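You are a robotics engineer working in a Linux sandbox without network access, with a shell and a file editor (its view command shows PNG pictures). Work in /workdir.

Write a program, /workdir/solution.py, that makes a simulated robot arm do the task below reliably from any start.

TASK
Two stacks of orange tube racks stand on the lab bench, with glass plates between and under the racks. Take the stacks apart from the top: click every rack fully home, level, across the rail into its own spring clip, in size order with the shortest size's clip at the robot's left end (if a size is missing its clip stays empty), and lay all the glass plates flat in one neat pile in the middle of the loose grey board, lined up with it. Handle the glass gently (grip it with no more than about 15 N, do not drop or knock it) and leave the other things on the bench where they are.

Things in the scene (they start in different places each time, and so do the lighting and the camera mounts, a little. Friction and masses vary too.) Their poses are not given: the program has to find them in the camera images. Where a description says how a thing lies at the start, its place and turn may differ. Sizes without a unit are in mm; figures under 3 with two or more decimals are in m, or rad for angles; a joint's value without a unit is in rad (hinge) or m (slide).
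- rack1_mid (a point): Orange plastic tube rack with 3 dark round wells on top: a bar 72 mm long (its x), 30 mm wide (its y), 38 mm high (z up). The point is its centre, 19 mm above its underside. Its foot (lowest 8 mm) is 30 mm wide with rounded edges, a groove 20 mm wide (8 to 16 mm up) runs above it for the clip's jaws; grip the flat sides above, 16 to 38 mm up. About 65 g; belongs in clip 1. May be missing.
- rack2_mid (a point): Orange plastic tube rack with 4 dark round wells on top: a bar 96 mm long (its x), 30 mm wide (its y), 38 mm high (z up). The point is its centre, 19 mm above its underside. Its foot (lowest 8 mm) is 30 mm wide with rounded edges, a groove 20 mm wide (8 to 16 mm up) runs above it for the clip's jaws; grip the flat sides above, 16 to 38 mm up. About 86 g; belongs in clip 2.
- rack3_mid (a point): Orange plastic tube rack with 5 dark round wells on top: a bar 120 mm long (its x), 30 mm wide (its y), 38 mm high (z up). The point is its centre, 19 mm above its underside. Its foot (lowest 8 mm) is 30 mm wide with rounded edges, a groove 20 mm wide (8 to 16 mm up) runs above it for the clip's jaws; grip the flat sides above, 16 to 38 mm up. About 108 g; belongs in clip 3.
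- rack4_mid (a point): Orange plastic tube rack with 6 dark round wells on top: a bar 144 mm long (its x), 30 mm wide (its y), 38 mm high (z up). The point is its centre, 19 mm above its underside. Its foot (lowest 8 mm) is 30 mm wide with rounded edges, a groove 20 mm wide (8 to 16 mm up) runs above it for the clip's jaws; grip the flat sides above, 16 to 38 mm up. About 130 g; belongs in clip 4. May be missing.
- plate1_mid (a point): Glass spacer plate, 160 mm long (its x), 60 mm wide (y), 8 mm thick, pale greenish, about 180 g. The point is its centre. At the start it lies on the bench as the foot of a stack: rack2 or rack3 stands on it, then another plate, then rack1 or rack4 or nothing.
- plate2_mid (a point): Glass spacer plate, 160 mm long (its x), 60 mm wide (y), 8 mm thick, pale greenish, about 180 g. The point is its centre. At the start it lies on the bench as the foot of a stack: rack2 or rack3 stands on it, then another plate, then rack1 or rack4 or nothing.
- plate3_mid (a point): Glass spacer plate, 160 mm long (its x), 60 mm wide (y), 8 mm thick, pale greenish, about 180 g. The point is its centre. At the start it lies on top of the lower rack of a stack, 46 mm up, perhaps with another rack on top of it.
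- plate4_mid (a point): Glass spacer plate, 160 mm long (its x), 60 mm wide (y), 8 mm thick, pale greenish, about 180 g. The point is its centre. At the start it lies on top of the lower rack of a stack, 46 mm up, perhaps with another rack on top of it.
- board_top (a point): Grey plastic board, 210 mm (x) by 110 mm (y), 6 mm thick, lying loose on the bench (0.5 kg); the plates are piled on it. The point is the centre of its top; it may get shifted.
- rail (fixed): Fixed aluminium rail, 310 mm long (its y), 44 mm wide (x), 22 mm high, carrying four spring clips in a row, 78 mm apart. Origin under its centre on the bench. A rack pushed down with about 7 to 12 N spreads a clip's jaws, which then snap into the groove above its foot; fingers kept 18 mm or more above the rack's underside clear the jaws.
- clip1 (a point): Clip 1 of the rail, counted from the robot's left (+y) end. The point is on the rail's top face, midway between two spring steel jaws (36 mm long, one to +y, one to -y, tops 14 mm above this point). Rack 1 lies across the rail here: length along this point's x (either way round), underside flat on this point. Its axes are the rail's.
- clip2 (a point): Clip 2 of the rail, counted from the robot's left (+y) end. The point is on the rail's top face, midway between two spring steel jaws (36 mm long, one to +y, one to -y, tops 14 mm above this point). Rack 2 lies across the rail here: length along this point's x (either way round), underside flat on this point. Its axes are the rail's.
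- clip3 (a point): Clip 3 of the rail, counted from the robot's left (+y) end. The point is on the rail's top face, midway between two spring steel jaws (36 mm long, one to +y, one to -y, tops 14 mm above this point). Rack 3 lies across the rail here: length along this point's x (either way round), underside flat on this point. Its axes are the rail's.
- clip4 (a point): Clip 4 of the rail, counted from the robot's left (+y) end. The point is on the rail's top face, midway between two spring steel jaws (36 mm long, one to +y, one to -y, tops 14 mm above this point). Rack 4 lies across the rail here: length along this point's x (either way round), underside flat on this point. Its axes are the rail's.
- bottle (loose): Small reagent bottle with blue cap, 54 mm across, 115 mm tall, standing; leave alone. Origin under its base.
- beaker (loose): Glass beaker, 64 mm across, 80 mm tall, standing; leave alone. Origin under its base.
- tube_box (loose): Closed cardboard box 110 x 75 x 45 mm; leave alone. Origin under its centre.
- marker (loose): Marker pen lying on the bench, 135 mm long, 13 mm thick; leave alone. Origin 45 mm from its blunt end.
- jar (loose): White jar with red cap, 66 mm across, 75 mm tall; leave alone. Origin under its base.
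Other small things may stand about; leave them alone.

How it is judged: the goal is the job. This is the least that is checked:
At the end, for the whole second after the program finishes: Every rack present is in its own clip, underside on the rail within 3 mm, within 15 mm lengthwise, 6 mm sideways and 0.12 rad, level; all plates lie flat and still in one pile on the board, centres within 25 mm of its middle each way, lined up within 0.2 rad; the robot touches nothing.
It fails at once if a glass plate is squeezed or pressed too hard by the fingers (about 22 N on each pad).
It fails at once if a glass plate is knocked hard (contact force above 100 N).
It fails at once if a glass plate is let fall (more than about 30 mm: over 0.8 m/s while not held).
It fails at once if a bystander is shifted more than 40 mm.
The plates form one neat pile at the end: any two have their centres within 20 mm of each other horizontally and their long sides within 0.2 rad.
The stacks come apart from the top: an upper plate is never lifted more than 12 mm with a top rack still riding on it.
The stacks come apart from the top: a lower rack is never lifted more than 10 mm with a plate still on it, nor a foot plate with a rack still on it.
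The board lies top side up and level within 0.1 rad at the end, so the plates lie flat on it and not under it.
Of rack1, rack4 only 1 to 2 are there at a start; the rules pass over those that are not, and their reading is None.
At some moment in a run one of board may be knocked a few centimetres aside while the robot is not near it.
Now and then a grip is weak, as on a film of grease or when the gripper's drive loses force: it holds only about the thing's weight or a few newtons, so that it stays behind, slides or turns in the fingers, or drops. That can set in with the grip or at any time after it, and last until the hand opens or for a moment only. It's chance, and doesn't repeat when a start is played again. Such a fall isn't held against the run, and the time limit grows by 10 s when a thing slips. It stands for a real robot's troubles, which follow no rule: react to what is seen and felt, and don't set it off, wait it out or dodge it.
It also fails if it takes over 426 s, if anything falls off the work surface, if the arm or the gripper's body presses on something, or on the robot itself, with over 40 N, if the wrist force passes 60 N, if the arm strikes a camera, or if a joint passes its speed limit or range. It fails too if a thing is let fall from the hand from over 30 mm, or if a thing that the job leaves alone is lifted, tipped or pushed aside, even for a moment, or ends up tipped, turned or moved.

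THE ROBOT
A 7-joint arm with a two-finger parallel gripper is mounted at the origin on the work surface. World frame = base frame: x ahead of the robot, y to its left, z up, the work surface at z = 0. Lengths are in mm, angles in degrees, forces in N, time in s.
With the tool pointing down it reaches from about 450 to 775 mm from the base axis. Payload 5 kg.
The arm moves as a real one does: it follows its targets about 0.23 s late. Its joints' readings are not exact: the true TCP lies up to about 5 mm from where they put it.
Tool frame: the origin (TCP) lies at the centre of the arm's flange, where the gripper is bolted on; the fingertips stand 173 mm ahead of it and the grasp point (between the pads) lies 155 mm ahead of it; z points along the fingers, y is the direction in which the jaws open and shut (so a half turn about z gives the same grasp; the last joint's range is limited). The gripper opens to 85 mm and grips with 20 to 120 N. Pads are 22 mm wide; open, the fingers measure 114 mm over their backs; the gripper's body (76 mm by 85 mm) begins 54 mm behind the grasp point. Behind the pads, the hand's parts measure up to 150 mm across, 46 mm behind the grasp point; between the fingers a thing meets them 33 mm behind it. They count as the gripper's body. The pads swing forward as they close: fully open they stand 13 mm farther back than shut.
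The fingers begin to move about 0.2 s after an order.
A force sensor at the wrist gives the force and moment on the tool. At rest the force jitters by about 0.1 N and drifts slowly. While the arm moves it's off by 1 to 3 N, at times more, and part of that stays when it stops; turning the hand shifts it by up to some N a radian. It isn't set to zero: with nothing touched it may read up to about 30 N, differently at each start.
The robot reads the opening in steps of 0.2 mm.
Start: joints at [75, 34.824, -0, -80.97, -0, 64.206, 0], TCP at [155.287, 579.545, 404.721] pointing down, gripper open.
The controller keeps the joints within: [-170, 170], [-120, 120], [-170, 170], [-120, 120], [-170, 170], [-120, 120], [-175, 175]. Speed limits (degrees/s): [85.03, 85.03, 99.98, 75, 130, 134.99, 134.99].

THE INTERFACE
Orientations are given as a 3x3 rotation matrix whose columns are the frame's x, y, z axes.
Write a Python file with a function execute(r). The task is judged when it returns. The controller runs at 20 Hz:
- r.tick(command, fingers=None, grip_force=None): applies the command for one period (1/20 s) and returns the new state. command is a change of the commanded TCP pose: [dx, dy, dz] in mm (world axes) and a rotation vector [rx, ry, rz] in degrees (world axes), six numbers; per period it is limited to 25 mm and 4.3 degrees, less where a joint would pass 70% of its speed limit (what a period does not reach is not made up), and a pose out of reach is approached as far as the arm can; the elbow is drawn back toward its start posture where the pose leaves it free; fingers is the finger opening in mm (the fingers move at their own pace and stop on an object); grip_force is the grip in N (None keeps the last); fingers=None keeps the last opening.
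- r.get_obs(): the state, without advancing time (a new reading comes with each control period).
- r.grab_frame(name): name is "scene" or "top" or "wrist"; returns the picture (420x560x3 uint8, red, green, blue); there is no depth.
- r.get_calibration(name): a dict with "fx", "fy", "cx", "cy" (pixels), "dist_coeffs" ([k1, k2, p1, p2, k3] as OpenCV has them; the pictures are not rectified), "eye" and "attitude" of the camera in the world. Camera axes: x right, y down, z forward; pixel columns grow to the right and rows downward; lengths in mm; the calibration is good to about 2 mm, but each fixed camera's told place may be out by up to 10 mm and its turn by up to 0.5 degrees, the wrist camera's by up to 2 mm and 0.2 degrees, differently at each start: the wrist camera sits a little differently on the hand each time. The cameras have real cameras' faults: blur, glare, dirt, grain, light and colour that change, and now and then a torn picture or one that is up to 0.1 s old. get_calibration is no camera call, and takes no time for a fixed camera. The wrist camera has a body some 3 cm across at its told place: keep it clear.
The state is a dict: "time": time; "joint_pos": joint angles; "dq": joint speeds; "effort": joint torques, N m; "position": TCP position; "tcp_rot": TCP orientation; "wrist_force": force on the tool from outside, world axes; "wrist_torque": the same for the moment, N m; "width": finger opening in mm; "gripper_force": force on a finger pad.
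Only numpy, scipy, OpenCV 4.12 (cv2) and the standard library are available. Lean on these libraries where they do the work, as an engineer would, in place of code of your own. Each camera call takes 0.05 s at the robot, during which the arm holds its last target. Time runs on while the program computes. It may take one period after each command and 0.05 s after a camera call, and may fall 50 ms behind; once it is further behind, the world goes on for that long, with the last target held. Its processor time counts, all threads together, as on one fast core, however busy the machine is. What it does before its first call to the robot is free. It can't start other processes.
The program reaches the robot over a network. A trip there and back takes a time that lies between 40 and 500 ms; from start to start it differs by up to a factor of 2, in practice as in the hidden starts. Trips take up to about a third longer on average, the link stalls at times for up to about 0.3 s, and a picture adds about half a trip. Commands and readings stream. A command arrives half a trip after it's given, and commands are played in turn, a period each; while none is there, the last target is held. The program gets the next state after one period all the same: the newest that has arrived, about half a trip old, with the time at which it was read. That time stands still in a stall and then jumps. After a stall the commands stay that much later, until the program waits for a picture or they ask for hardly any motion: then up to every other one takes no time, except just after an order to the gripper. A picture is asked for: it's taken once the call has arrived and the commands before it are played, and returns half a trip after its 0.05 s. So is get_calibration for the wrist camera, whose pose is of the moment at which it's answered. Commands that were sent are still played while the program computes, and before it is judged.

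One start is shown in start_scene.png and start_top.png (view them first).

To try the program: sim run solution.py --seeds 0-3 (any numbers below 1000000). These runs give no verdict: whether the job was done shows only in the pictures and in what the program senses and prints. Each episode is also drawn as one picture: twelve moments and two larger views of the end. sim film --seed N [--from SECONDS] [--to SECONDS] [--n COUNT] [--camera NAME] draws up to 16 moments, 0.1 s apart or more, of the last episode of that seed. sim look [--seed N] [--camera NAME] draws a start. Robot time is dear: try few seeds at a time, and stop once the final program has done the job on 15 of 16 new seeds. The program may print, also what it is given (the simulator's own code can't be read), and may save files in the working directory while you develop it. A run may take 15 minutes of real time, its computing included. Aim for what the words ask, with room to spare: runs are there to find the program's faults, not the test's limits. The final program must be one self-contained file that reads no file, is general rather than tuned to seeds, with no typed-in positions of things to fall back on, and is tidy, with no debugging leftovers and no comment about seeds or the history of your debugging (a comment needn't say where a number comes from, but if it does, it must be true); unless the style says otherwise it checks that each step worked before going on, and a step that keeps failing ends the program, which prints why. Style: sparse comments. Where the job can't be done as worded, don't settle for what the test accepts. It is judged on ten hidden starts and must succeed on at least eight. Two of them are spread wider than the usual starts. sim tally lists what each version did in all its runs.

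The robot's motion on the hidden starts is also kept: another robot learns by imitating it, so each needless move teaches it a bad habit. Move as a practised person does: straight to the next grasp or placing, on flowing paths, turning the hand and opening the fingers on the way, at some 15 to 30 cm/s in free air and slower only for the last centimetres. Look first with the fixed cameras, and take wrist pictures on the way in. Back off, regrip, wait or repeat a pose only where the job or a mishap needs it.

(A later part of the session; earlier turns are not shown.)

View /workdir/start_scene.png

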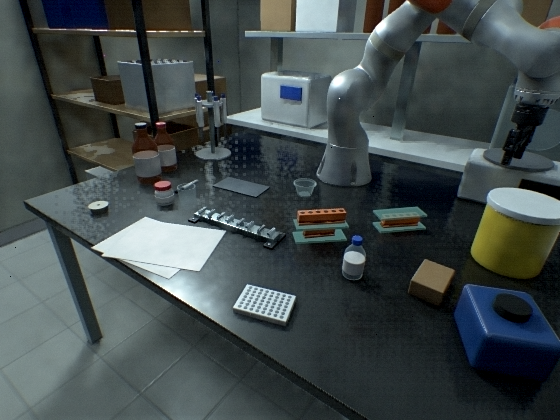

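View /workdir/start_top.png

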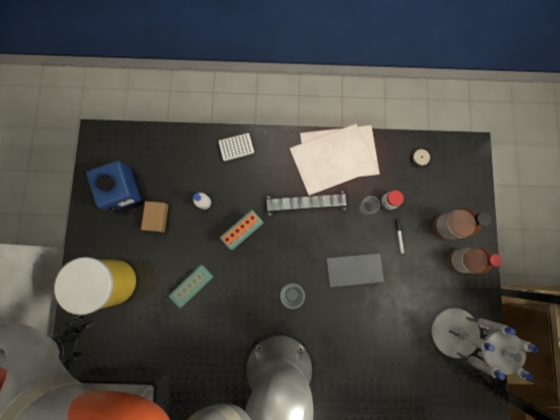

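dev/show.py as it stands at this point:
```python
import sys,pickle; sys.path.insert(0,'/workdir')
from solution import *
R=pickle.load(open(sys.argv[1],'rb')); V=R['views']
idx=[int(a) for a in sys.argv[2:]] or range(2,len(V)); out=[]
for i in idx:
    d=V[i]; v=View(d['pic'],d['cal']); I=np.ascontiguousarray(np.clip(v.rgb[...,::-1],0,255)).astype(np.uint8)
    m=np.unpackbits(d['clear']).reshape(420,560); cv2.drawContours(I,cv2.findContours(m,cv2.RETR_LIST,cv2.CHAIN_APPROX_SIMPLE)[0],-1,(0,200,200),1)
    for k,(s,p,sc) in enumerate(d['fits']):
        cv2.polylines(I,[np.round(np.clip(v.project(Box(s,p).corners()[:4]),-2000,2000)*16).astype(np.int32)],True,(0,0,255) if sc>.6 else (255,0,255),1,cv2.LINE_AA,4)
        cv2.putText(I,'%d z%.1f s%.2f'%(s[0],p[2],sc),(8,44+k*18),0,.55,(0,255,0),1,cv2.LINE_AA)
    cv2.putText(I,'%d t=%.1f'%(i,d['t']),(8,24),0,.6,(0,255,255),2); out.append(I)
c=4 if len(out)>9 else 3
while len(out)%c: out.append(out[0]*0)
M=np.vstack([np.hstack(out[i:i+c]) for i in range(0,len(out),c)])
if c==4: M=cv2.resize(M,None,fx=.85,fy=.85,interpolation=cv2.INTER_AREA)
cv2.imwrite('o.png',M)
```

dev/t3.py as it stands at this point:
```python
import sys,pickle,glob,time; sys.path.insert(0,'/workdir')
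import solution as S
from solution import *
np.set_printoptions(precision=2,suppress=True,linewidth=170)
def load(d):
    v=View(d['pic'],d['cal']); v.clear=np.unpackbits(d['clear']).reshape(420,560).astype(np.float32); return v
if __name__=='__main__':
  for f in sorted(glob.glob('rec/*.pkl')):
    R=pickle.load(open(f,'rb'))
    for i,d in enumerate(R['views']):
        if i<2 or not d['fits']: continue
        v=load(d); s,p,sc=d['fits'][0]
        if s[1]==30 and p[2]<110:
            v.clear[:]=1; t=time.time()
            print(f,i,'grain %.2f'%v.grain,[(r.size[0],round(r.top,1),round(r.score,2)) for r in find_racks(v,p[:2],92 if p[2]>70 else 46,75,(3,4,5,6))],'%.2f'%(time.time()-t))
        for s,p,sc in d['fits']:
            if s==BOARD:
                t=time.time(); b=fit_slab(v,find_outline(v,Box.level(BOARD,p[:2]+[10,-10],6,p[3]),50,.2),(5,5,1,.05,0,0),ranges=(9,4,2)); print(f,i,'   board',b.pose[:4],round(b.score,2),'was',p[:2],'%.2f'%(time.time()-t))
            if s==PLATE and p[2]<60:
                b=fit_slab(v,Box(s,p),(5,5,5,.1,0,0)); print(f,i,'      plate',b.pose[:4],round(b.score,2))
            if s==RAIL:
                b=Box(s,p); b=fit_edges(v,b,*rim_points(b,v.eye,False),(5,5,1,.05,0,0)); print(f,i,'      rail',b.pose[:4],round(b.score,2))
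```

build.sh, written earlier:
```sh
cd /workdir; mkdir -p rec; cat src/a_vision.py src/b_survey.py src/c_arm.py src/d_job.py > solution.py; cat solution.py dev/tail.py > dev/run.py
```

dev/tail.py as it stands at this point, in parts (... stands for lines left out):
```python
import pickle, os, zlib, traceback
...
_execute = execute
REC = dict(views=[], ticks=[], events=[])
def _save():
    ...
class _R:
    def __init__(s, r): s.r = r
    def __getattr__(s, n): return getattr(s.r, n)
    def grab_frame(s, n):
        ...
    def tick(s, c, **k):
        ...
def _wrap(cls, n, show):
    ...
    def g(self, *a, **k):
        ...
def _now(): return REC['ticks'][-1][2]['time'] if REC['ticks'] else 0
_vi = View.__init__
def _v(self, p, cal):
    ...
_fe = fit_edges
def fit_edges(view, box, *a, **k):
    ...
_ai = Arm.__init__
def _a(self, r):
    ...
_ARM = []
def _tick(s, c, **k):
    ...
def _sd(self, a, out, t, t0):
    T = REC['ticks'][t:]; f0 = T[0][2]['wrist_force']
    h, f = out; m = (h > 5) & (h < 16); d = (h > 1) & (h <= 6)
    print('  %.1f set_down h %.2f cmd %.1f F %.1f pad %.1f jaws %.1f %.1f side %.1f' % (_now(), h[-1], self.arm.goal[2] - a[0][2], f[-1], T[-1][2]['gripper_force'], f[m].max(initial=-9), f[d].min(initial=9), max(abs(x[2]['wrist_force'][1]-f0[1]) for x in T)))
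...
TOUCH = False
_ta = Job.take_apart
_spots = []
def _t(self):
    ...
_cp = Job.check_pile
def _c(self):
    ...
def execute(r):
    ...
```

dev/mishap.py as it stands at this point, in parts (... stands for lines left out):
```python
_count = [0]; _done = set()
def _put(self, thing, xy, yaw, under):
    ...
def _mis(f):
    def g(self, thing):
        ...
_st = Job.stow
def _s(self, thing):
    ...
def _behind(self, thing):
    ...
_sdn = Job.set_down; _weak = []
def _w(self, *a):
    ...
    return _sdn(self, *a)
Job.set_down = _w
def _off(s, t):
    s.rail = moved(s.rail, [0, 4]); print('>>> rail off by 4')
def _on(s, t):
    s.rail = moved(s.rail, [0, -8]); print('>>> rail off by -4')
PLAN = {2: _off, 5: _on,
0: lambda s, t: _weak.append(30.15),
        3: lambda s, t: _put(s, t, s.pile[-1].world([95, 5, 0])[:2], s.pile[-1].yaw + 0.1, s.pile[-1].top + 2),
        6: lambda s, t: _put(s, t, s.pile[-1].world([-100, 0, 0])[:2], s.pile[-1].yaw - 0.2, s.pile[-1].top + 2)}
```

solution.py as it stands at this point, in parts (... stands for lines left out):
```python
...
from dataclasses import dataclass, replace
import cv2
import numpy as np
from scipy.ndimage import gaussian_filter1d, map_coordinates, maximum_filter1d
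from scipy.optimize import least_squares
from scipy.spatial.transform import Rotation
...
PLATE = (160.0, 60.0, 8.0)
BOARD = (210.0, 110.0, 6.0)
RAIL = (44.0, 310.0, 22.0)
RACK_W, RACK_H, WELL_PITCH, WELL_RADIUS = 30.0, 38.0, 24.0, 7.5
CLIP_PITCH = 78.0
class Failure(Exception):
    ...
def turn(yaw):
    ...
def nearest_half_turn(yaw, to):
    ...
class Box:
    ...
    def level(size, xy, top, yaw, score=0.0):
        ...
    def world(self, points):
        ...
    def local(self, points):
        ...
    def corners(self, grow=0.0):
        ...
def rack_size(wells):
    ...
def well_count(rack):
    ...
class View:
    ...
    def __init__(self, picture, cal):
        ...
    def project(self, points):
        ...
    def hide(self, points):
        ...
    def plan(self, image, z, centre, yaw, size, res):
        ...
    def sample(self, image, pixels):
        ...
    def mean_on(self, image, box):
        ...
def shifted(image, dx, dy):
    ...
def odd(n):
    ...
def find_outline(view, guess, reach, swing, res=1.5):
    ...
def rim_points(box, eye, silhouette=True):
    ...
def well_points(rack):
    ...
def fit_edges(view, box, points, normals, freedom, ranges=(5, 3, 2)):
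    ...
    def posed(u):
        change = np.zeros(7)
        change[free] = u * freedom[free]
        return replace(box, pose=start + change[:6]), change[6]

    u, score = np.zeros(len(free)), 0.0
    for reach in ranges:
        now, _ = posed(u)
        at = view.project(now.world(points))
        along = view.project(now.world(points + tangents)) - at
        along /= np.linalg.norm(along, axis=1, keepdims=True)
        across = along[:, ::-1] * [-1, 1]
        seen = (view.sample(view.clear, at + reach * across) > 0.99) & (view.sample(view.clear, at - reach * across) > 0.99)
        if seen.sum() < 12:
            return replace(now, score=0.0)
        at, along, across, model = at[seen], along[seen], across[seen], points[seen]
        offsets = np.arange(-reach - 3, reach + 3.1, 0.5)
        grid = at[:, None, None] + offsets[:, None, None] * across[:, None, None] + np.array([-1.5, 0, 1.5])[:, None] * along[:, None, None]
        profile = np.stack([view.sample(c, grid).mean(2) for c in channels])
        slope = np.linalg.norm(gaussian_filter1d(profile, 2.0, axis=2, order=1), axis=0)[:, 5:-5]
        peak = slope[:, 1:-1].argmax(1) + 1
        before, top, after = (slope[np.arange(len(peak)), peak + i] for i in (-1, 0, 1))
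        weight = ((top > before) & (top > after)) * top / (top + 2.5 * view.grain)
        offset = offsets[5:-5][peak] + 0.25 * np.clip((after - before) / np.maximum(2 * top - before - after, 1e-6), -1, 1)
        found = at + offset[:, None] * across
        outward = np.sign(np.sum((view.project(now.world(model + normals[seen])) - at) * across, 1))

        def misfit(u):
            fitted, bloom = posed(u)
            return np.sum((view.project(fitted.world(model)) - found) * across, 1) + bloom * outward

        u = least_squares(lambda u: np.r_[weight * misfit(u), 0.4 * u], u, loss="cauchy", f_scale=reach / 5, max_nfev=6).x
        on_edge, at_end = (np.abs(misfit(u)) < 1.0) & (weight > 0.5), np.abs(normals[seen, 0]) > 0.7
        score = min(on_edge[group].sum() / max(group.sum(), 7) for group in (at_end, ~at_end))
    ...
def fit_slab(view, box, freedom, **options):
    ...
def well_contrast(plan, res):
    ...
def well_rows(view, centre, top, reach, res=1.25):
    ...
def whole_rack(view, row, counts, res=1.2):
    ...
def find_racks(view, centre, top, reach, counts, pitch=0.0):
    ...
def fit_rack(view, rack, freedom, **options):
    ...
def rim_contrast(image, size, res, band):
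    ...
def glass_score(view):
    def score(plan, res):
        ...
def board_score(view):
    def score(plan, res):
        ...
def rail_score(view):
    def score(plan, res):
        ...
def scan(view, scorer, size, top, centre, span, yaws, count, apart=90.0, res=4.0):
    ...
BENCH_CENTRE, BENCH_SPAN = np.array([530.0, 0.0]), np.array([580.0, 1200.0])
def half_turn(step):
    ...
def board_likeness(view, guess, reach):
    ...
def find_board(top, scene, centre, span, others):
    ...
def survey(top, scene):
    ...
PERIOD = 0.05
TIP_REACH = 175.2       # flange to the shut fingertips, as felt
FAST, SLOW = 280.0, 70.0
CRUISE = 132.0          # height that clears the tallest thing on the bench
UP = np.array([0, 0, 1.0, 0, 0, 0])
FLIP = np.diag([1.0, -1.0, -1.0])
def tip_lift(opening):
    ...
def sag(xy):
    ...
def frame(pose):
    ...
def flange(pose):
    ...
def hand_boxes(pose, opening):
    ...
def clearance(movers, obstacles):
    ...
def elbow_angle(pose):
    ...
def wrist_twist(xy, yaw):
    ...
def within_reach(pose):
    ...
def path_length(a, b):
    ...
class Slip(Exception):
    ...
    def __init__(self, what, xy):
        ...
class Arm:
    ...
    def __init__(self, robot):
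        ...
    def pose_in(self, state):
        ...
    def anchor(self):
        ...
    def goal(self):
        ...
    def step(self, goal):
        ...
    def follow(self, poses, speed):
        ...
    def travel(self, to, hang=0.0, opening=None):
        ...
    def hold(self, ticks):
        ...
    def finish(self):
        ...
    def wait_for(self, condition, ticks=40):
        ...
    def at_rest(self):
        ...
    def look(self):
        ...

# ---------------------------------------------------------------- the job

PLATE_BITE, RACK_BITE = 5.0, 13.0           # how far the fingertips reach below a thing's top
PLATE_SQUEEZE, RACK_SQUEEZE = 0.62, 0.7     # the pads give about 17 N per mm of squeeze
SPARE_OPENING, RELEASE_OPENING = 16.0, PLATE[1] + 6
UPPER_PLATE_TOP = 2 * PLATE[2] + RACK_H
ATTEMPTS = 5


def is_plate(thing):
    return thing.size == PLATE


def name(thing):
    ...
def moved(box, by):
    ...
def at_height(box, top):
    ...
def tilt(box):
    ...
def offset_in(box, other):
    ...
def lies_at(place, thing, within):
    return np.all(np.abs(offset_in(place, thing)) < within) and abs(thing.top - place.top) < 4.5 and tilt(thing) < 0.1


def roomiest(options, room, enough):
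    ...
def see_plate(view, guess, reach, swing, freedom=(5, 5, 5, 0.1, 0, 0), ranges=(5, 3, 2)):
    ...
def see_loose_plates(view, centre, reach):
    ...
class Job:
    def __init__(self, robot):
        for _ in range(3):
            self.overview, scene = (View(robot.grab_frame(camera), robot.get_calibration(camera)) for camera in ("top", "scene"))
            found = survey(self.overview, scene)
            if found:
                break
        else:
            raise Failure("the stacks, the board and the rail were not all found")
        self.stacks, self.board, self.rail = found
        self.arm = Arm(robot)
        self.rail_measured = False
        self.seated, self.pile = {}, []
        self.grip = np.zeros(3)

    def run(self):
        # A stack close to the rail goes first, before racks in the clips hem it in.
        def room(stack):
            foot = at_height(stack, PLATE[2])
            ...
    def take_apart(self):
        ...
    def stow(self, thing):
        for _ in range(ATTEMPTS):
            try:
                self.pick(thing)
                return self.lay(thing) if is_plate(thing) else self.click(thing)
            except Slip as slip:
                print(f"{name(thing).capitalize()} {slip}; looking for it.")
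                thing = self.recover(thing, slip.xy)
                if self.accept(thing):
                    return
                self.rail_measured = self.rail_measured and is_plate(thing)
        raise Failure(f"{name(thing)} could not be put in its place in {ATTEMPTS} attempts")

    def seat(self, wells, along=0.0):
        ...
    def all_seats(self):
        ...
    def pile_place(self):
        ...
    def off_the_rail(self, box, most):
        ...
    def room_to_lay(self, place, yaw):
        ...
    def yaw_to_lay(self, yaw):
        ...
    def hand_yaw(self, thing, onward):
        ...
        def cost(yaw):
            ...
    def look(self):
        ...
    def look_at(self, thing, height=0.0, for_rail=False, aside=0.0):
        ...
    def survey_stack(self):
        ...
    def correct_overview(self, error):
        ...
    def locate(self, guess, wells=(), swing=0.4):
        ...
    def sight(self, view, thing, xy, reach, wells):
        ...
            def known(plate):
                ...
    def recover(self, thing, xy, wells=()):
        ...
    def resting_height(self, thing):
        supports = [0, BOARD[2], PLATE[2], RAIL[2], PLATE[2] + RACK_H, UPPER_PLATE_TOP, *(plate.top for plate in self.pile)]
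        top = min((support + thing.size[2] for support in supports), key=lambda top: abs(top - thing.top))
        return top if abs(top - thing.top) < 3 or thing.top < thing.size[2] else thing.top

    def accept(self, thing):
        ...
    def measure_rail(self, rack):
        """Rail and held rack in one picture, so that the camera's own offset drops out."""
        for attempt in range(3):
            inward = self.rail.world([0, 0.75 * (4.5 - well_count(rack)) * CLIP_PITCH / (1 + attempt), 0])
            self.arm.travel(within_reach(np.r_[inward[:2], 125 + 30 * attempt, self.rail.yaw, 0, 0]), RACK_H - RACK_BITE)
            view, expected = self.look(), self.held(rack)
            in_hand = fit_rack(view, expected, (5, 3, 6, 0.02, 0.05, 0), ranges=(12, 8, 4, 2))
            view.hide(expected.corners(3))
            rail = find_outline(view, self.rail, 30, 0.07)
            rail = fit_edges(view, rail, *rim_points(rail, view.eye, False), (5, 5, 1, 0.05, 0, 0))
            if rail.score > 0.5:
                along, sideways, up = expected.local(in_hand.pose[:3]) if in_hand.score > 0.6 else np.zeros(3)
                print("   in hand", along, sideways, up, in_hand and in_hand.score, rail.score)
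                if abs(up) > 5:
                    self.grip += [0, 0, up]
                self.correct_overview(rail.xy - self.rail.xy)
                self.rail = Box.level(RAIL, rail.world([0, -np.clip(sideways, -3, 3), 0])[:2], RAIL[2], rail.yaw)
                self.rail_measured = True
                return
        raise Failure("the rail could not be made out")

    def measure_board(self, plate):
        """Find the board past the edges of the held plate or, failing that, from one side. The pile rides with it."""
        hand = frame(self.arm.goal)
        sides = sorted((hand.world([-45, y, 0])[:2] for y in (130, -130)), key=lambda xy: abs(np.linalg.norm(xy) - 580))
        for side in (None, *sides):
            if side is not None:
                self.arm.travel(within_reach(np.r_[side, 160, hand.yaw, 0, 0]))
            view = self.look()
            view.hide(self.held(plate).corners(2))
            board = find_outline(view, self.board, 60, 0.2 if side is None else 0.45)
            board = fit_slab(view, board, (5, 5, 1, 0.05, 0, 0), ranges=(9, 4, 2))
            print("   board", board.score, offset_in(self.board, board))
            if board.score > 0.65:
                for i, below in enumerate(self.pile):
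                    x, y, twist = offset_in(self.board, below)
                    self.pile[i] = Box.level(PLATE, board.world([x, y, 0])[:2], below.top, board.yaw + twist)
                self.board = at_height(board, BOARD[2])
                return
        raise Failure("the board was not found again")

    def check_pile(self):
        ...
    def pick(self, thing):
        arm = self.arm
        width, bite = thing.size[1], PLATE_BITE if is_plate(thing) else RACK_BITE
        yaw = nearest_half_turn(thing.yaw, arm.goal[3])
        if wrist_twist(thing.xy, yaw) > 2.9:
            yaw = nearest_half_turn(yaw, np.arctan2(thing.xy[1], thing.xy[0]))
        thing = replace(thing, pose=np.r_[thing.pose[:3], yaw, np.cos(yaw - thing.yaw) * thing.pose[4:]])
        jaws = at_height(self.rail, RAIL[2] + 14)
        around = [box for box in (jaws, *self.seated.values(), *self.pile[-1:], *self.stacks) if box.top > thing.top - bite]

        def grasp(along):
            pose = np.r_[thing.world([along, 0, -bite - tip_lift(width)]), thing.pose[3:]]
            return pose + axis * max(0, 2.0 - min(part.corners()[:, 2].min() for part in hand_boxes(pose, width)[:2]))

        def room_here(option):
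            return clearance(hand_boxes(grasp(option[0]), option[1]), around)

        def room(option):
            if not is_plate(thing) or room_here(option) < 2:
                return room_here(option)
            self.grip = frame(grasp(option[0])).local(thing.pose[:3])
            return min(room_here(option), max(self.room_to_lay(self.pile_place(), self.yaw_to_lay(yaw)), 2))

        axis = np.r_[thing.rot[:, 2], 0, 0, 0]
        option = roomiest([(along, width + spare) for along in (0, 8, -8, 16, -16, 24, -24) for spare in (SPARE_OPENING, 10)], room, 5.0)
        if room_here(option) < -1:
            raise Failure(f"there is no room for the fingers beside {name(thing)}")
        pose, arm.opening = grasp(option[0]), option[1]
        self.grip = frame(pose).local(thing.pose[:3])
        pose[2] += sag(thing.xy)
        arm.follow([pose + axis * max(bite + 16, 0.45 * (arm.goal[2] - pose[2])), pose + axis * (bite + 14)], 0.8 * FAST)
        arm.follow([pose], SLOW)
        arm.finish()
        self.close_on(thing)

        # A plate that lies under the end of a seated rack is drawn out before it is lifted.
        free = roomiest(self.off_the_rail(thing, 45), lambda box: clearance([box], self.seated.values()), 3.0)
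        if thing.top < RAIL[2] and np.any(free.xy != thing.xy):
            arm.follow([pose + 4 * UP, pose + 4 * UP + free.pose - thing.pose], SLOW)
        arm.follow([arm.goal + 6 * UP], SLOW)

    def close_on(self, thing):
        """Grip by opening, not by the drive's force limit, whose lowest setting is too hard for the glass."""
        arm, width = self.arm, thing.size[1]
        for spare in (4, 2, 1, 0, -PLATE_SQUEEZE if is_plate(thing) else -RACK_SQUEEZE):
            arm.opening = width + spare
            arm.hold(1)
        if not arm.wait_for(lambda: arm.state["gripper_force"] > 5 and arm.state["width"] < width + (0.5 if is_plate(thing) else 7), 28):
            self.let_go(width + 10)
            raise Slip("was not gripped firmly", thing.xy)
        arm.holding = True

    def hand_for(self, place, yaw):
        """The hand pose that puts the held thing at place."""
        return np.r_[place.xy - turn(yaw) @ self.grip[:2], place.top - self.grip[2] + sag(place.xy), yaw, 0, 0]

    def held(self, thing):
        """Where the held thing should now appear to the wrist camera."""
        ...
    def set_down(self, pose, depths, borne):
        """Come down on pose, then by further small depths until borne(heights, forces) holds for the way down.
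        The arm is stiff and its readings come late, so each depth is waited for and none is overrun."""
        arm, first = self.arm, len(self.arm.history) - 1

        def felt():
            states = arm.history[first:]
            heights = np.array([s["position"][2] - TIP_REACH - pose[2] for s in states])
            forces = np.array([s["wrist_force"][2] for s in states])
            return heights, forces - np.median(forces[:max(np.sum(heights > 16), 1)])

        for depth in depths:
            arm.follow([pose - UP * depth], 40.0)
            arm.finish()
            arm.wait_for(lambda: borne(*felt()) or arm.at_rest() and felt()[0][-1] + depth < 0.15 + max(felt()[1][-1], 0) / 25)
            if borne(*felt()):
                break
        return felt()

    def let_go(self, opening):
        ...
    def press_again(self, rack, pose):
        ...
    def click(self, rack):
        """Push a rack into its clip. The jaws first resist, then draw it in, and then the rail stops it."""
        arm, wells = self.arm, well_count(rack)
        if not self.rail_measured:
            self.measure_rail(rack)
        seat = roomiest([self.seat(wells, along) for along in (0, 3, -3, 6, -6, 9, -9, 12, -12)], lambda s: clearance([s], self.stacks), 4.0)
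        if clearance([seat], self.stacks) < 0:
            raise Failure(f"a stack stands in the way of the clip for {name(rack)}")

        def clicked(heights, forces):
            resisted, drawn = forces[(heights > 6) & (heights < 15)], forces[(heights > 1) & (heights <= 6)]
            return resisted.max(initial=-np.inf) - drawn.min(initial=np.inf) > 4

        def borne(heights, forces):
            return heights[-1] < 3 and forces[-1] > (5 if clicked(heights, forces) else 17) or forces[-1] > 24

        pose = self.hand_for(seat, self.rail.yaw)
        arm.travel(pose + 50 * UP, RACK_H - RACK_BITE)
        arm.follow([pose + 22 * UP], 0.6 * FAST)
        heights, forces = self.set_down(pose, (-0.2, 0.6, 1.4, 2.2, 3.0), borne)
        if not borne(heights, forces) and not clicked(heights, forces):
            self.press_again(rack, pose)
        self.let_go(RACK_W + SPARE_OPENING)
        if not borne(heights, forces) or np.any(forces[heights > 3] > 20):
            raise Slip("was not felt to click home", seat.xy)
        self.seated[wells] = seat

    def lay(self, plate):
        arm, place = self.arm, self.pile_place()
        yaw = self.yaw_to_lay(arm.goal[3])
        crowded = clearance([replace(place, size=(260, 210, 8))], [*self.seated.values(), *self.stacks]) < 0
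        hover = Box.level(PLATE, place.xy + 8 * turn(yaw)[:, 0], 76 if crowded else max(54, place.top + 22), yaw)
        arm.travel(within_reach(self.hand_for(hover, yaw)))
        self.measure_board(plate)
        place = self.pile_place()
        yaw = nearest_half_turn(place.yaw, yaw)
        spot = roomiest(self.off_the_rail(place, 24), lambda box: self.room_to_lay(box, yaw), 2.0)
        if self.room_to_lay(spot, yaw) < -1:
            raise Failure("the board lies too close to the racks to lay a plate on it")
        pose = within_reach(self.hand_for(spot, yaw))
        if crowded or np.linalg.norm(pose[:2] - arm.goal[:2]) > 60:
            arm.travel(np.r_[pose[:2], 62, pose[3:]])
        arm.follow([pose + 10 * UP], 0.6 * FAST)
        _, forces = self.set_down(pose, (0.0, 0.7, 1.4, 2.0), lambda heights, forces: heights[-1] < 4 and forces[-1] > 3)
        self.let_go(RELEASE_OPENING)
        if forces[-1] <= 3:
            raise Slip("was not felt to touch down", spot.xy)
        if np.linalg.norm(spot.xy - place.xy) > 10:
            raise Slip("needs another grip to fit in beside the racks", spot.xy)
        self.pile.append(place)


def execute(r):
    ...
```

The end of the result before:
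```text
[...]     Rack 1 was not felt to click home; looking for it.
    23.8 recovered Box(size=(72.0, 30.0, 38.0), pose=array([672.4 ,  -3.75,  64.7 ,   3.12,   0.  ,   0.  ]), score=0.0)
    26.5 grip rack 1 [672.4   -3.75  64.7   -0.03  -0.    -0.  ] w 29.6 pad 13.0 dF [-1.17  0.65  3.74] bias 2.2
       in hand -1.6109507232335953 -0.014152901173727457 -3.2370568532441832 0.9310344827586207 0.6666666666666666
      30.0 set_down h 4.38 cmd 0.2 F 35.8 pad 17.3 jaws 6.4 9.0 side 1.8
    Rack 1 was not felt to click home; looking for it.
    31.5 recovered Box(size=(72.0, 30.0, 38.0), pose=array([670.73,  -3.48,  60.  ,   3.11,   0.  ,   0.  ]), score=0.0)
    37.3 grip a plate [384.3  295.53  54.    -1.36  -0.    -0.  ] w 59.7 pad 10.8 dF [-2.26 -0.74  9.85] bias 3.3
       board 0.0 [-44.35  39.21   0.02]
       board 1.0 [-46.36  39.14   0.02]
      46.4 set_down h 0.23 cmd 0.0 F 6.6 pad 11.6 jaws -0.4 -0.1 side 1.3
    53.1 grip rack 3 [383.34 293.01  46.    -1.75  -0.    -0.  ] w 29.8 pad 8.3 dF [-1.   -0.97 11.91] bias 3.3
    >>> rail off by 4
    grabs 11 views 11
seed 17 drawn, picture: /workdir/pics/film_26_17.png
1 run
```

```bash
cd /workdir; python - <<'E'
import pickle,glob,numpy as np
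np.set_printoptions(precision=1,suppress=True,linewidth=170)
R=pickle.load(open('rec/dc3ec18d.pkl','rb')); T=R['ticks']
for t in T[-16:]: print('%.2f'%t[2]['time'],t[0][:3],t[3][:3],t[1],round(t[2]['width'],1),round(t[2]['gripper_force'],1),t[2]['wrist_force'])
for t in [t for t in T if 21<t[2]['time']<23.8][::2]: print('%.2f'%t[2]['time'],t[0][:3],t[3][:3],t[1],round(t[2]['width'],1),round(t[2]['gripper_force'],1),t[2]['wrist_force'])
print([f for f in R['views'][4]['fits'] if f[2]>.6])
E
python dev/show.py rec/dc3ec18d.pkl 3 4 5 6 8 9; sim film --seed 17 --from 56.6 --to 57.47 --n 8 --camera wrist
```

View /workdir/o.png

View /workdir/pics/film_26_17.png

```text
56.46 [ 667.1 -155.    62.1] [ 642.6 -114.5  141.5] 29.3 29.6 14.7 [ 8.7  1.1 -3.3]
56.46 [ 667.1 -155.    60.1] [ 642.6 -114.5  141.5] 29.3 29.6 14.7 [ 8.7  1.1 -3.3]
56.46 [ 667.1 -155.    58.1] [ 642.6 -114.5  141.5] 29.3 29.6 14.7 [ 8.7  1.1 -3.3]
56.46 [ 667.1 -155.    56.1] [ 642.6 -114.5  141.5] 29.3 29.6 14.7 [ 8.7  1.1 -3.3]
56.73 [ 667.1 -155.    54.1] [ 661.9 -146.3  102. ] 29.3 29.6 14.7 [ 8.3 -0.1 -3.9]
56.77 [ 667.1 -155.    52.2] [ 663.6 -149.2   94.7] 29.3 29.6 14.7 [ 8.6 -0.1 -4.5]
56.83 [ 667.1 -155.    50.5] [ 664.7 -151.1   88.5] 29.3 29.6 14.7 [ 7.4  0.8 -5. ]
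56.88 [ 667.1 -155.    49. ] [ 665.5 -152.5   83.9] 29.3 29.6 14.7 [ 7.9  0.7 -4.6]
56.92 [ 667.1 -155.    48. ] [ 666.  -153.4   80.7] 29.3 29.6 14.7 [ 8.2  0.8 -4.1]
56.96 [ 667.1 -155.    47.5] [ 666.2 -153.8   79. ] 29.3 29.6 14.7 [ 7.9  0.9 -3.4]
57.01 [ 667.1 -155.    47.2] [ 666.6 -154.2   76.4] 29.3 29.6 14.7 [ 7.7  0.6 -2.9]
57.09 [ 667.1 -155.    47.2] [ 666.8 -154.7   71.8] 29.3 29.6 14.7 [ 8.1  0.5 -3.6]
57.14 [ 667.1 -155.    47.2] [ 666.9 -154.8   69.1] 29.3 29.6 14.7 [ 7.6  0.4 -3.7]
57.17 [ 667.1 -155.    47.2] [ 666.9 -154.8   67.8] 29.3 29.6 14.7 [ 7.4  0.4 -3.2]
57.22 [ 667.1 -155.    47.2] [ 667.  -154.9   65.4] 29.3 29.6 14.7 [ 7.9  0.5 -3.3]
57.28 [ 667.1 -155.    47.2] [ 667.  -155.    62.3] 29.3 29.6 14.7 [ 7.9  0.4 -3.4]
21.03 [672.1  -3.2  54. ] [672.1  -3.2  51.6] 29.3 35.0 0.0 [ 8.   0.6 -2.1]
21.10 [672.1  -3.2  54. ] [672.1  -3.2  52.6] 29.3 35.0 0.0 [ 8.   0.7 -2.4]
21.20 [672.1  -3.2  54. ] [672.1  -3.2  53.4] 29.3 34.1 0.0 [ 7.9  0.6 -2.2]
21.32 [672.1  -3.2  54. ] [672.1  -3.2  53.7] 29.3 31.0 0.0 [ 7.8  0.4 -2.4]
21.41 [672.1  -3.2  54. ] [672.   -3.2  53.9] 29.3 29.6 16.5 [ 7.7 -0.5 -2. ]
21.52 [672.1  -3.2  53.8] [672.1  -3.3  53.9] 29.3 29.6 16.6 [ 7.9 -0.2 -2.5]
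21.57 [672.1  -3.2  52.7] [672.   -3.2  53.9] 29.3 29.6 16.6 [ 8.  -0.4 -2.6]
21.68 [672.1  -3.2  50.5] [672.   -3.2  53.9] 29.3 29.6 16.6 [ 7.9 -0.3 -2.5]
21.79 [672.1  -3.2  47.8] [672.   -3.2  53.9] 29.3 29.6 16.6 [ 8.  -0.4 -2.5]
21.87 [672.1  -3.2  45.2] [672.   -3.2  53.9] 29.3 29.6 16.6 [ 7.9 -0.2 -2.6]
22.02 [672.1  -3.2  43.5] [672.1  -3.2  53.9] 29.3 29.6 16.8 [ 7.8 -0.2 -1.1]
22.12 [672.1  -3.2  43. ] [672.1  -3.3  53.3] 29.3 29.6 17.0 [ 7.6 -0.5  1.3]
22.23 [672.1  -3.2  43. ] [672.2  -3.3  52.1] 29.3 29.6 17.4 [ 7.5 -0.5  4.1]
22.31 [672.1  -3.2  43. ] [672.3  -3.3  50.5] 29.3 29.6 17.4 [ 7.5 -0.4  4. ]
22.42 [672.1  -3.2  43. ] [672.2  -3.3  47.9] 46.0 29.6 16.9 [ 7.7 -0.5  0.4]
22.45 [672.1  -3.2  43. ] [672.2  -3.3  47.1] 46.0 29.6 16.8 [ 8.1 -0.5 -1.1]
22.64 [672.1  -3.2  44. ] [672.   -3.3  43.9] 46.0 29.6 16.5 [ 8.1 -0.3 -5.2]
22.73 [672.1  -3.2  49.8] [671.9  -3.3  43.3] 46.0 29.6 16.5 [ 8.  -0.3 -5.2]
22.77 [672.   -3.2  62.7] [671.9  -3.3  43.2] 80 29.6 16.5 [ 7.9 -0.3 -5.3]
22.87 [670.6  -3.1  81.4] [671.9  -3.3  43. ] 80 29.6 16.5 [ 7.8 -0.2 -5.2]
23.01 [666.6  -3.  104.1] [672.   -3.2  43. ] 80 41.7 0.0 [ 7.8  0.8 -2.1]
23.10 [660.5  -2.8 128.4] [672.   -3.2  43.2] 80 46.0 0.0 [ 7.7  0.9 -2.5]
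23.23 [655.2  -2.7 148.4] [671.9  -3.2  46.3] 80 46.0 0.0 [ 8.1  0.7 -3.2]
23.33 [652.5  -2.6 158.2] [671.9  -3.2  53.6] 80 46.0 0.0 [ 7.8  1.1 -3.7]
23.42 [652.1  -2.6 160. ] [671.5  -3.1  63.9] 80 51.9 0.0 [ 8.4  1.1 -3. ]
23.51 [652.1  -2.6 160. ] [670.   -3.1  79.3] 80 65.1 0.0 [ 7.6  0.1 -4.2]
23.60 [652.1  -2.6 160. ] [667.1  -3.   98.1] 80 77.7 0.0 [ 7.4  0.4 -2.6]
23.73 [652.1  -2.6 160. ] [661.   -2.8 126.5] 80 80.0 0.0 [ 8.1  0.6 -2.6]
23.79 [652.1  -2.6 160. ] [658.5  -2.8 136.9] 80 80.0 0.0 [ 7.2  1.1 -1. ]
[((72.0, 30.0, 38.0), array([672.1,  -3.7,  63.2,   3.1,   0. ,   0. ]), np.float64(1.0)), ((72.0, 30.0, 38.0), array([672.4,  -3.8,  64.7,   3.1,   0. ,   0. ]), np.float64(1.0))]
picture: /workdir/pics/part_2_17.png
```

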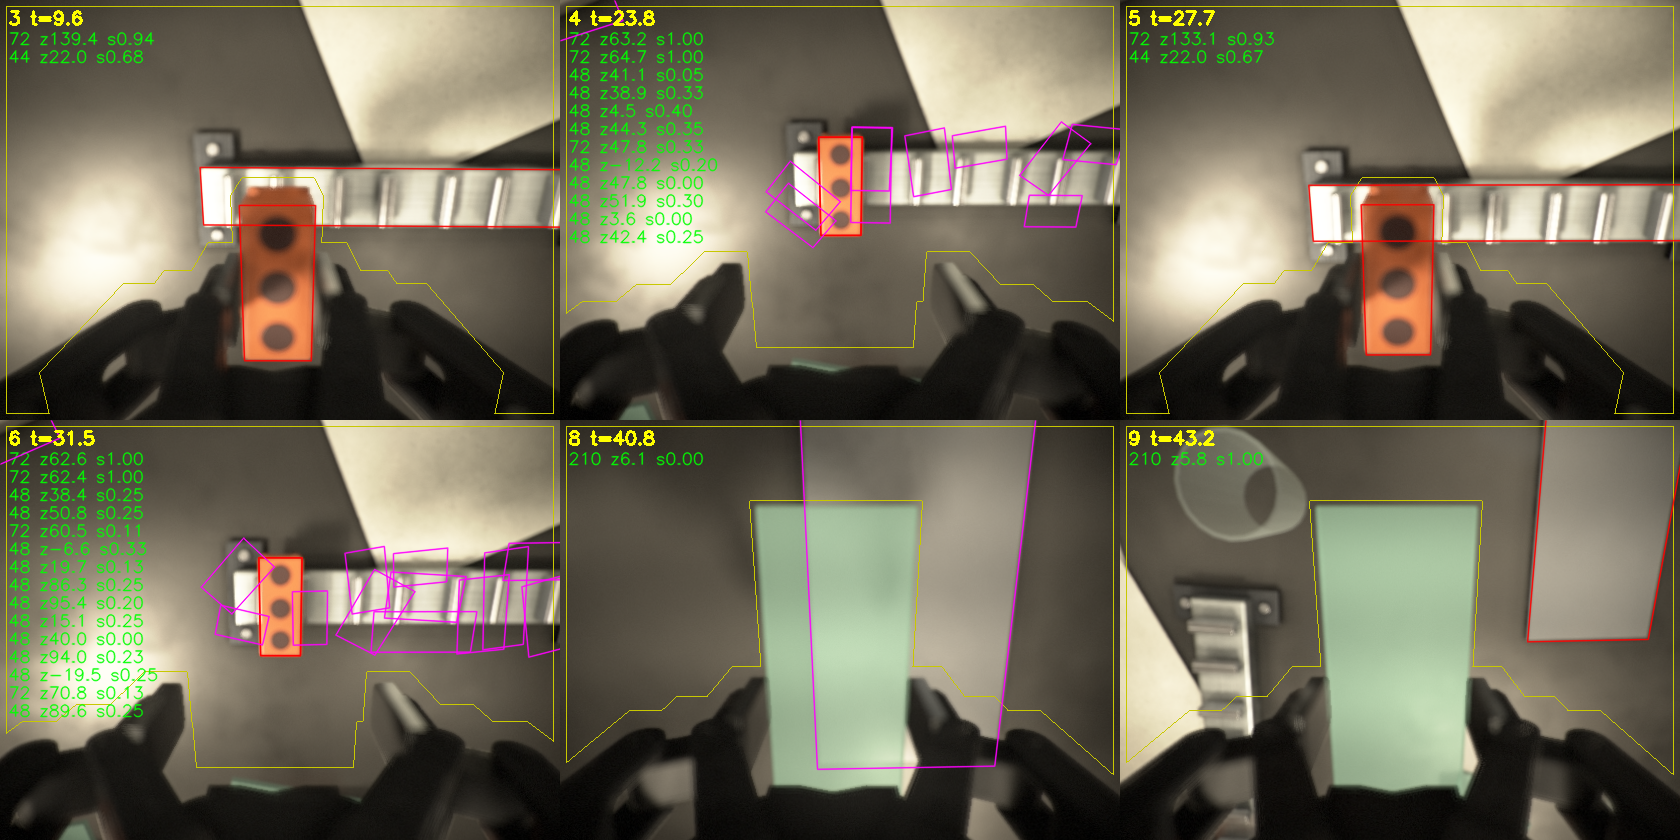

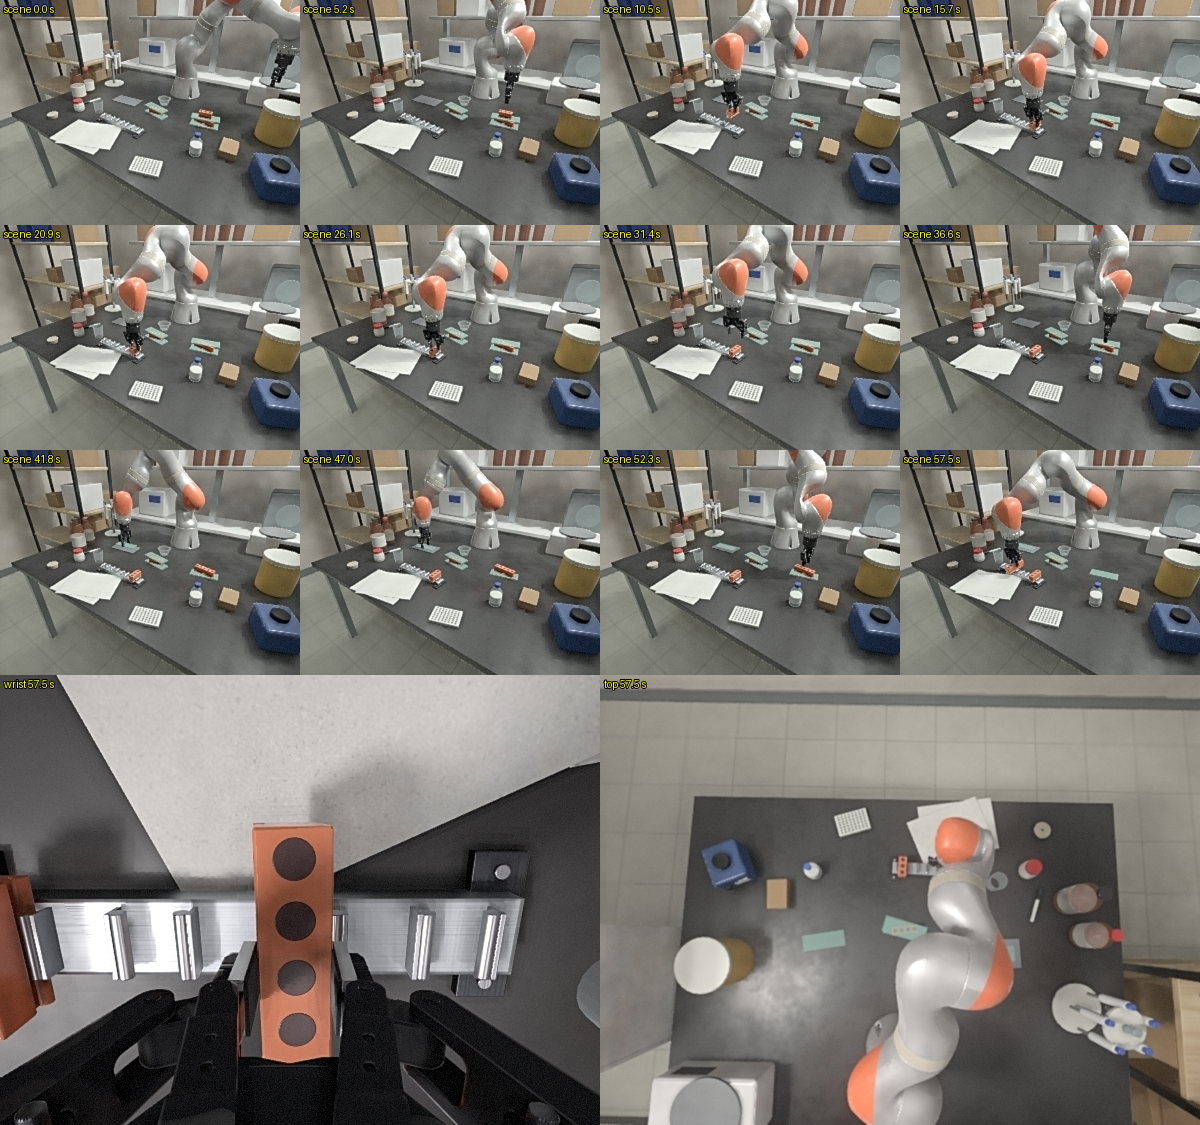

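```bash
cd /workdir; python - <<'E'
exec(open('dev/ed.py').read())
between(D,"                along, sideways, up =","                self.correct_overview(rail","""                sideways = offset_in(expected, in_hand)[1] if in_hand.score > 0.45 else 0.0
                print("   in hand", sideways, in_hand.score, rail.score)
""")
sub(D,"                self.rail_measured = self.rail_measured and is_plate(thing)\n","")
sub(D,"""            raise Slip("was not felt to click home", seat.xy)
""","""            self.rail_measured = False
            raise Slip("was not felt to click home", seat.xy)
        between_jaws = (heights > 2) & (heights < 12)
        if between_jaws.any():
            sideways = np.median(forces[between_jaws] @ self.rail.rot[:, 1])
            print("     sideways", sideways)
            self.rail = moved(self.rail, self.rail.rot[:2, 1] * np.clip(sideways / JAW_STIFFNESS, -1.5, 1.5))
""")
sub(D,"ATTEMPTS = 5\n","JAW_STIFFNESS = 5.0                         # N per mm that a rack is off its clip's centre\nATTEMPTS = 5\n")
sub(D,'''forces = np.array([s["wrist_force"][2] for s in states])''','''forces = np.array([s["wrist_force"] for s in states])''')
sub(D,"max(np.sum(heights > 16), 1)])","max(np.sum(heights > 16), 1)], axis=0)")
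sub(D,"""            arm.wait_for(lambda: borne(*felt()) or arm.at_rest() and felt()[0][-1] + depth < 0.15 + max(felt()[1][-1], 0) / 25)
""","""            arm.wait_for(lambda: borne(*felt()) or arrived(*felt(), depth))
""")
sub(D,"        for depth in depths:\n","""        def arrived(heights, forces, depth):
            return arm.at_rest() and heights[-1] + depth < 0.15 + max(forces[-1, 2], 0) / 25

        for depth in depths:
""")
sub(D,"forces[(heights > 6) & (heights < 15)], forces[(heights > 1) & (heights <= 6)]","forces[(heights > 6) & (heights < 15), 2], forces[(heights > 1) & (heights <= 6), 2]")
s=open(D).read().replace("forces[-1] ","forces[-1, 2] ").replace("forces[heights > 3]","forces[heights > 3, 2]"); open(D,'w').write(s)
sub(D,"abs(thing.top - place.top) < 4.5 and","abs(thing.top - place.top) < (4.5 if is_plate(thing) else 7) and")
sub(D,"abs(top - thing.top) < 3 or","abs(top - thing.top) < (3 if is_plate(thing) else 5) or")
sub(D,"find_outline(view, self.board, 60, 0.2 if side is None else 0.45)","find_outline(view, self.board, 80, 0.2 if side is None else 0.45, 2.0)")
sub(T,"h, f = out;","h, f = out; f = f[:, 2];")
M='dev/mishap.py'
sub(M,"[0, 4]","[0, 2.5]"); sub(M,"[0, -8]","[0, -3.5]"); sub(M,"0: lambda s, t: _weak.append(30.15),","1: lambda s, t: _put(s, t, s.rail.world([-60, -78, 0])[:2], s.rail.yaw, 38),")
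E
sh dev/build.sh; cat dev/run.py dev/mishap.py > dev/run_m.py; sim run dev/run_m.py --seeds 17
```

```text
seed 17: ran (48.59 s, 2.23 s of it while the program computed)
  peaks (forces smoothed over 0.04 s; joint_speed as a share of its limit): {'wrist_N': 10.96, 'joint_speed': 0.53}
  printed:
    rec/dc3ec18d.pkl
    6.5 grip rack 1 [387.54 294.53  92.     1.72   0.     0.  ] w 29.6 pad 14.9 dF [-1.18 -1.31  6.69] bias 2.2
       in hand 0.014900034161117461 0.9444444444444444 0.6785714285714286
      12.2 set_down h 0.54 cmd 0.2 F 5.0 pad 15.5 jaws 6.7 -2.8 side 0.9
         sideways -0.6489234217094213
    17.8 grip a plate [384.34 295.49  54.    -1.36  -0.    -0.  ] w 59.7 pad 10.7 dF [-1.91 -0.93 10.27] bias 3.3
    >>> MISHAP 1 a plate [ 606.7  -196.57] -0.0275181700472098
    A plate was misplaced on purpose; looking for it.
    23.8 recovered Box(size=(160.0, 60.0, 8.0), pose=array([ 609.67, -198.01,   40.98,   -0.02,   -0.27,   -0.02]), score=np.float64(0.8522727272727273))
    A plate was not gripped firmly; looking for it.
    29.3 recovered Box(size=(160.0, 60.0, 8.0), pose=array([ 607.18, -196.72,   38.41,   -0.03,   -0.29,   -0.  ]), score=np.float64(0.7954545454545454))
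    A plate was not gripped firmly; looking for it.
    34.9 recovered Box(size=(160.0, 60.0, 8.0), pose=array([ 606.71, -196.69,   37.64,   -0.03,   -0.28,   -0.  ]), score=np.float64(0.7840909090909091))
    A plate was not gripped firmly; looking for it.
    40.4 recovered Box(size=(160.0, 60.0, 8.0), pose=array([ 606.98, -196.01,   37.93,   -0.02,   -0.28,   -0.  ]), score=np.float64(0.8068181818181818))
    A plate was not gripped firmly; looking for it.
    46.2 recovered Box(size=(160.0, 60.0, 8.0), pose=array([ 606.8 , -196.08,   39.68,   -0.02,   -0.29,   -0.  ]), score=np.float64(0.7840909090909091))
    Stopped: a plate could not be put in its place in 5 attempts.
    grabs 11 views 10
seed 17 drawn, picture: /workdir/pics/film_27_17.png
1 run
```

```bash
cd /workdir; python dev/show.py rec/dc3ec18d.pkl 5 6 7; cp o.png o1.png; sim film --seed 17 --from 25 --to 27.2 --n 4 --camera wrist; python - <<'E'
import pickle,glob,numpy as np
np.set_printoptions(precision=2,suppress=True,linewidth=170)
R=pickle.load(open('rec/dc3ec18d.pkl','rb')); T=R['ticks']
for t in [t for t in T if 26<t[2]['time']<28][::3]: print('%.2f'%t[2]['time'],t[0],t[3][:3],t[1],round(t[2]['width'],1),round(t[2]['gripper_force'],1),t[2]['wrist_force'])
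print([f for f in R['views'][5]['fits'] if f[2]>.5])
E
```

View /workdir/o1.png

```text
picture: /workdir/pics/part_3_17.png
26.02 [ 612.35 -198.22   31.6    -0.02   -0.27   -0.02] [ 602.6  -200.29   81.23] 76.0 76.0 0.0 [ 7.27  0.86 -1.78]
26.11 [ 612.37 -198.22   31.52   -0.02   -0.27   -0.02] [ 604.49 -198.98   67.32] 62.0 76.0 0.0 [ 8.06  0.62 -3.48]
26.32 [ 612.37 -198.22   31.52   -0.02   -0.27   -0.02] [ 609.14 -198.18   44.47] 59.38 76.0 0.0 [ 7.79  1.19 -2.75]
26.46 [ 612.37 -198.22   31.52   -0.02   -0.27   -0.02] [ 610.96 -198.18   36.83] 59.38 76.0 0.0 [ 7.9   0.77 -2.33]
26.62 [ 612.37 -198.22   31.52   -0.02   -0.27   -0.02] [ 611.95 -198.18   32.94] 59.38 74.6 0.0 [ 7.99  0.95 -2.13]
26.79 [ 612.37 -198.22   31.52   -0.02   -0.27   -0.02] [ 612.28 -198.19   31.82] 59.38 60.1 0.0 [ 7.99  0.75 -1.91]
26.93 [ 612.37 -198.22   31.52   -0.02   -0.27   -0.02] [ 612.34 -198.23   31.6 ] 59.38 59.4 0.0 [ 7.97  0.71 -1.93]
27.09 [ 612.37 -198.22   31.52   -0.02   -0.27   -0.02] [ 612.35 -198.22   31.53] 59.38 59.4 0.0 [ 8.04  0.6  -1.93]
27.22 [ 612.37 -198.22   31.52   -0.02   -0.27   -0.02] [ 612.37 -198.22   31.53] 59.38 59.4 0.0 [ 8.02  0.8  -2.05]
27.38 [ 612.37 -198.22   31.52   -0.02   -0.27   -0.02] [ 612.36 -198.21   31.51] 59.38 59.4 0.0 [ 8.03  0.8  -1.78]
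27.52 [ 612.37 -198.22   31.52   -0.02   -0.27   -0.02] [ 612.36 -198.21   31.51] 59.38 59.4 0.0 [ 8.01  0.73 -1.96]
27.66 [ 612.37 -198.22   31.52   -0.02   -0.27   -0.02] [ 612.36 -198.22   31.52] 59.38 59.4 0.0 [ 8.21  0.62 -1.94]
27.83 [ 612.37 -198.22   31.52   -0.02   -0.27   -0.02] [ 612.36 -198.22   31.52] 70.0 59.4 0.0 [ 8.04  0.77 -1.74]
27.98 [ 612.37 -198.22   31.71   -0.02   -0.27   -0.02] [ 612.37 -198.22   31.52] 70.0 59.4 0.0 [ 8.02  0.66 -1.99]
[((160.0, 60.0, 8.0), array([ 609.67, -198.01,   40.98,   -0.02,   -0.27,   -0.02]), np.float64(0.8522727272727273)), ((160.0, 60.0, 8.0), array([ 609.67, -198.01,   40.96,   -0.02,   -0.27,   -0.02]), np.float64(0.8522727272727273))]
```

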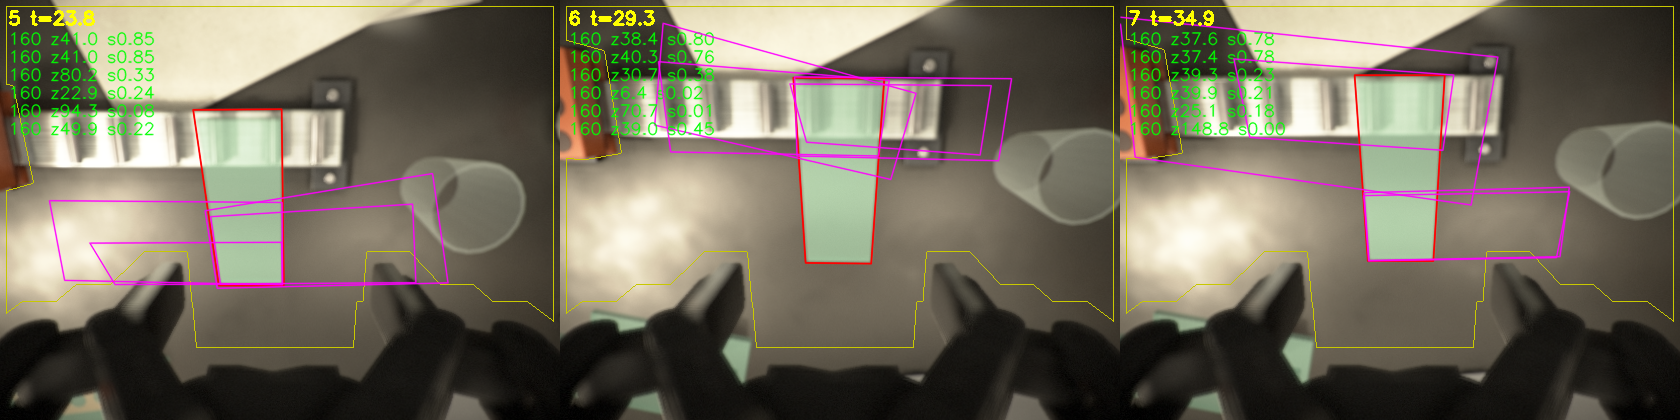

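```bash
cd /workdir; python dev/t3.py | grep plate > /tmp/before; python - <<'E'
exec(open('dev/ed.py').read())
sub(A,"""        slope = np.linalg.norm(gaussian_filter1d(profile, 2.0, axis=2, order=1), axis=0)[:, 5:-5]
        peak = slope[:, 1:-1].argmax(1) + 1
""","""        change = gaussian_filter1d(profile, 2.0, axis=2, order=1)[..., 5:-5]
        slope = np.linalg.norm(change, axis=0)
        outward = np.sign(np.sum((view.project(now.world(model + normals[seen])) - at) * across, 1))
        merit = slope * (0.01 + (slope == maximum_filter1d(slope, 3)))
        if box.size == PLATE:
            greener_inside = np.maximum(outward[:, None] * (change[0] - change[1]), 0)
            merit *= 0.15 + greener_inside / (greener_inside + 0.1 * slope + 1e-6)
        peak = merit[:, 1:-1].argmax(1) + 1
""")
sub(A,"""        outward = np.sign(np.sum((view.project(now.world(model + normals[seen])) - at) * across, 1))

        def misfit""","""
        def misfit""")
sub(D,"""        self.close_on(thing)

        # A plate""","""        for _ in range(3):
            closed_on_air = not self.close_on(thing) and arm.state["gripper_force"] < 0.05 and arm.state["width"] < width - 0.4
            if not closed_on_air or pose[2] + tip_lift(width) < 6:
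                break
            pose, arm.opening = pose - 4 * axis, option[1]
            arm.hold(4)
            arm.follow([pose], SLOW)
            arm.finish()
        if not arm.holding:
            self.let_go(option[1])
            raise Slip("was not gripped firmly", thing.xy)

        # A plate""")
between(D,"        if not arm.wait_for(lambda: arm.state[\"gripper_force\"] > 5","    def hand_for","""        widest = width + (0.5 if is_plate(thing) else 7)
        arm.holding = arm.wait_for(lambda: arm.state["gripper_force"] > 5 and arm.state["width"] < widest, 28)
        return arm.holding

""")
E
sh dev/build.sh; python dev/t3.py | grep plate > /tmp/after; paste /tmp/before /tmp/after | python -c "
import sys,re,numpy as np
for l in sys.stdin:
    a,b=l.split('\t'); f=lambda s:np.array(re.findall(r'-?\d+\.\d*',s.split('plate')[1]),float)
    x,y=f(a),f(b)
    if max(x[4],y[4])>.6 and (np.abs(x-y)[:3].max()>.7 or abs(x[4]-y[4])>.15): print(a.split('plate')[0],x,y)
"; python - <<'E'
import sys; sys.path.insert(0,'dev')
from t3 import *
V=pickle.load(open('rec/dc3ec18d.pkl','rb'))['views']
for d in V[5:9]: print([(p.pose,round(p.score,2)) for p in see_loose_plates(load(d),np.array([607,-196.]),60)])
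E
```

```text
rec/0ea46c9c.pkl 12        [440.65 269.63  24.87   1.89   0.82] [438.47 268.81  14.64   1.89   0.6 ]
rec/0ea46c9c.pkl 12        [440.66 269.63  24.88   1.89   0.82] [438.45 268.79  14.56   1.89   0.6 ]
rec/0ea46c9c.pkl 29        [417.91 246.79  44.05   1.49   0.6 ] [417.53 246.41  42.52   1.49   0.66]
rec/f9d6c5a6.pkl 15        [576.1  365.98  27.73   1.43   0.74] [576.2  366.06  37.42   1.43   1.  ]
[(array([ 604.57, -196.55,   28.09,   -0.02,   -0.27,   -0.02]), np.float64(0.96)), (array([ 604.59, -196.56,   28.17,   -0.02,   -0.27,   -0.01]), np.float64(0.98))]
[(array([ 602.83, -196.4 ,   25.26,   -0.03,   -0.29,   -0.01]), np.float64(0.74)), (array([ 607.09, -196.65,   36.12,   -0.03,   -0.27,   -0.  ]), np.float64(0.82))]
[(array([ 606.65, -196.65,   35.54,   -0.03,   -0.27,   -0.  ]), np.float64(0.78)), (array([ 606.65, -196.65,   35.37,   -0.03,   -0.27,   -0.  ]), np.float64(0.78))]
[(array([ 602.92, -195.78,   27.31,   -0.02,   -0.3 ,   -0.  ]), np.float64(0.7)), (array([ 606.93, -195.93,   35.75,   -0.02,   -0.27,   -0.01]), np.float64(0.89))]
```

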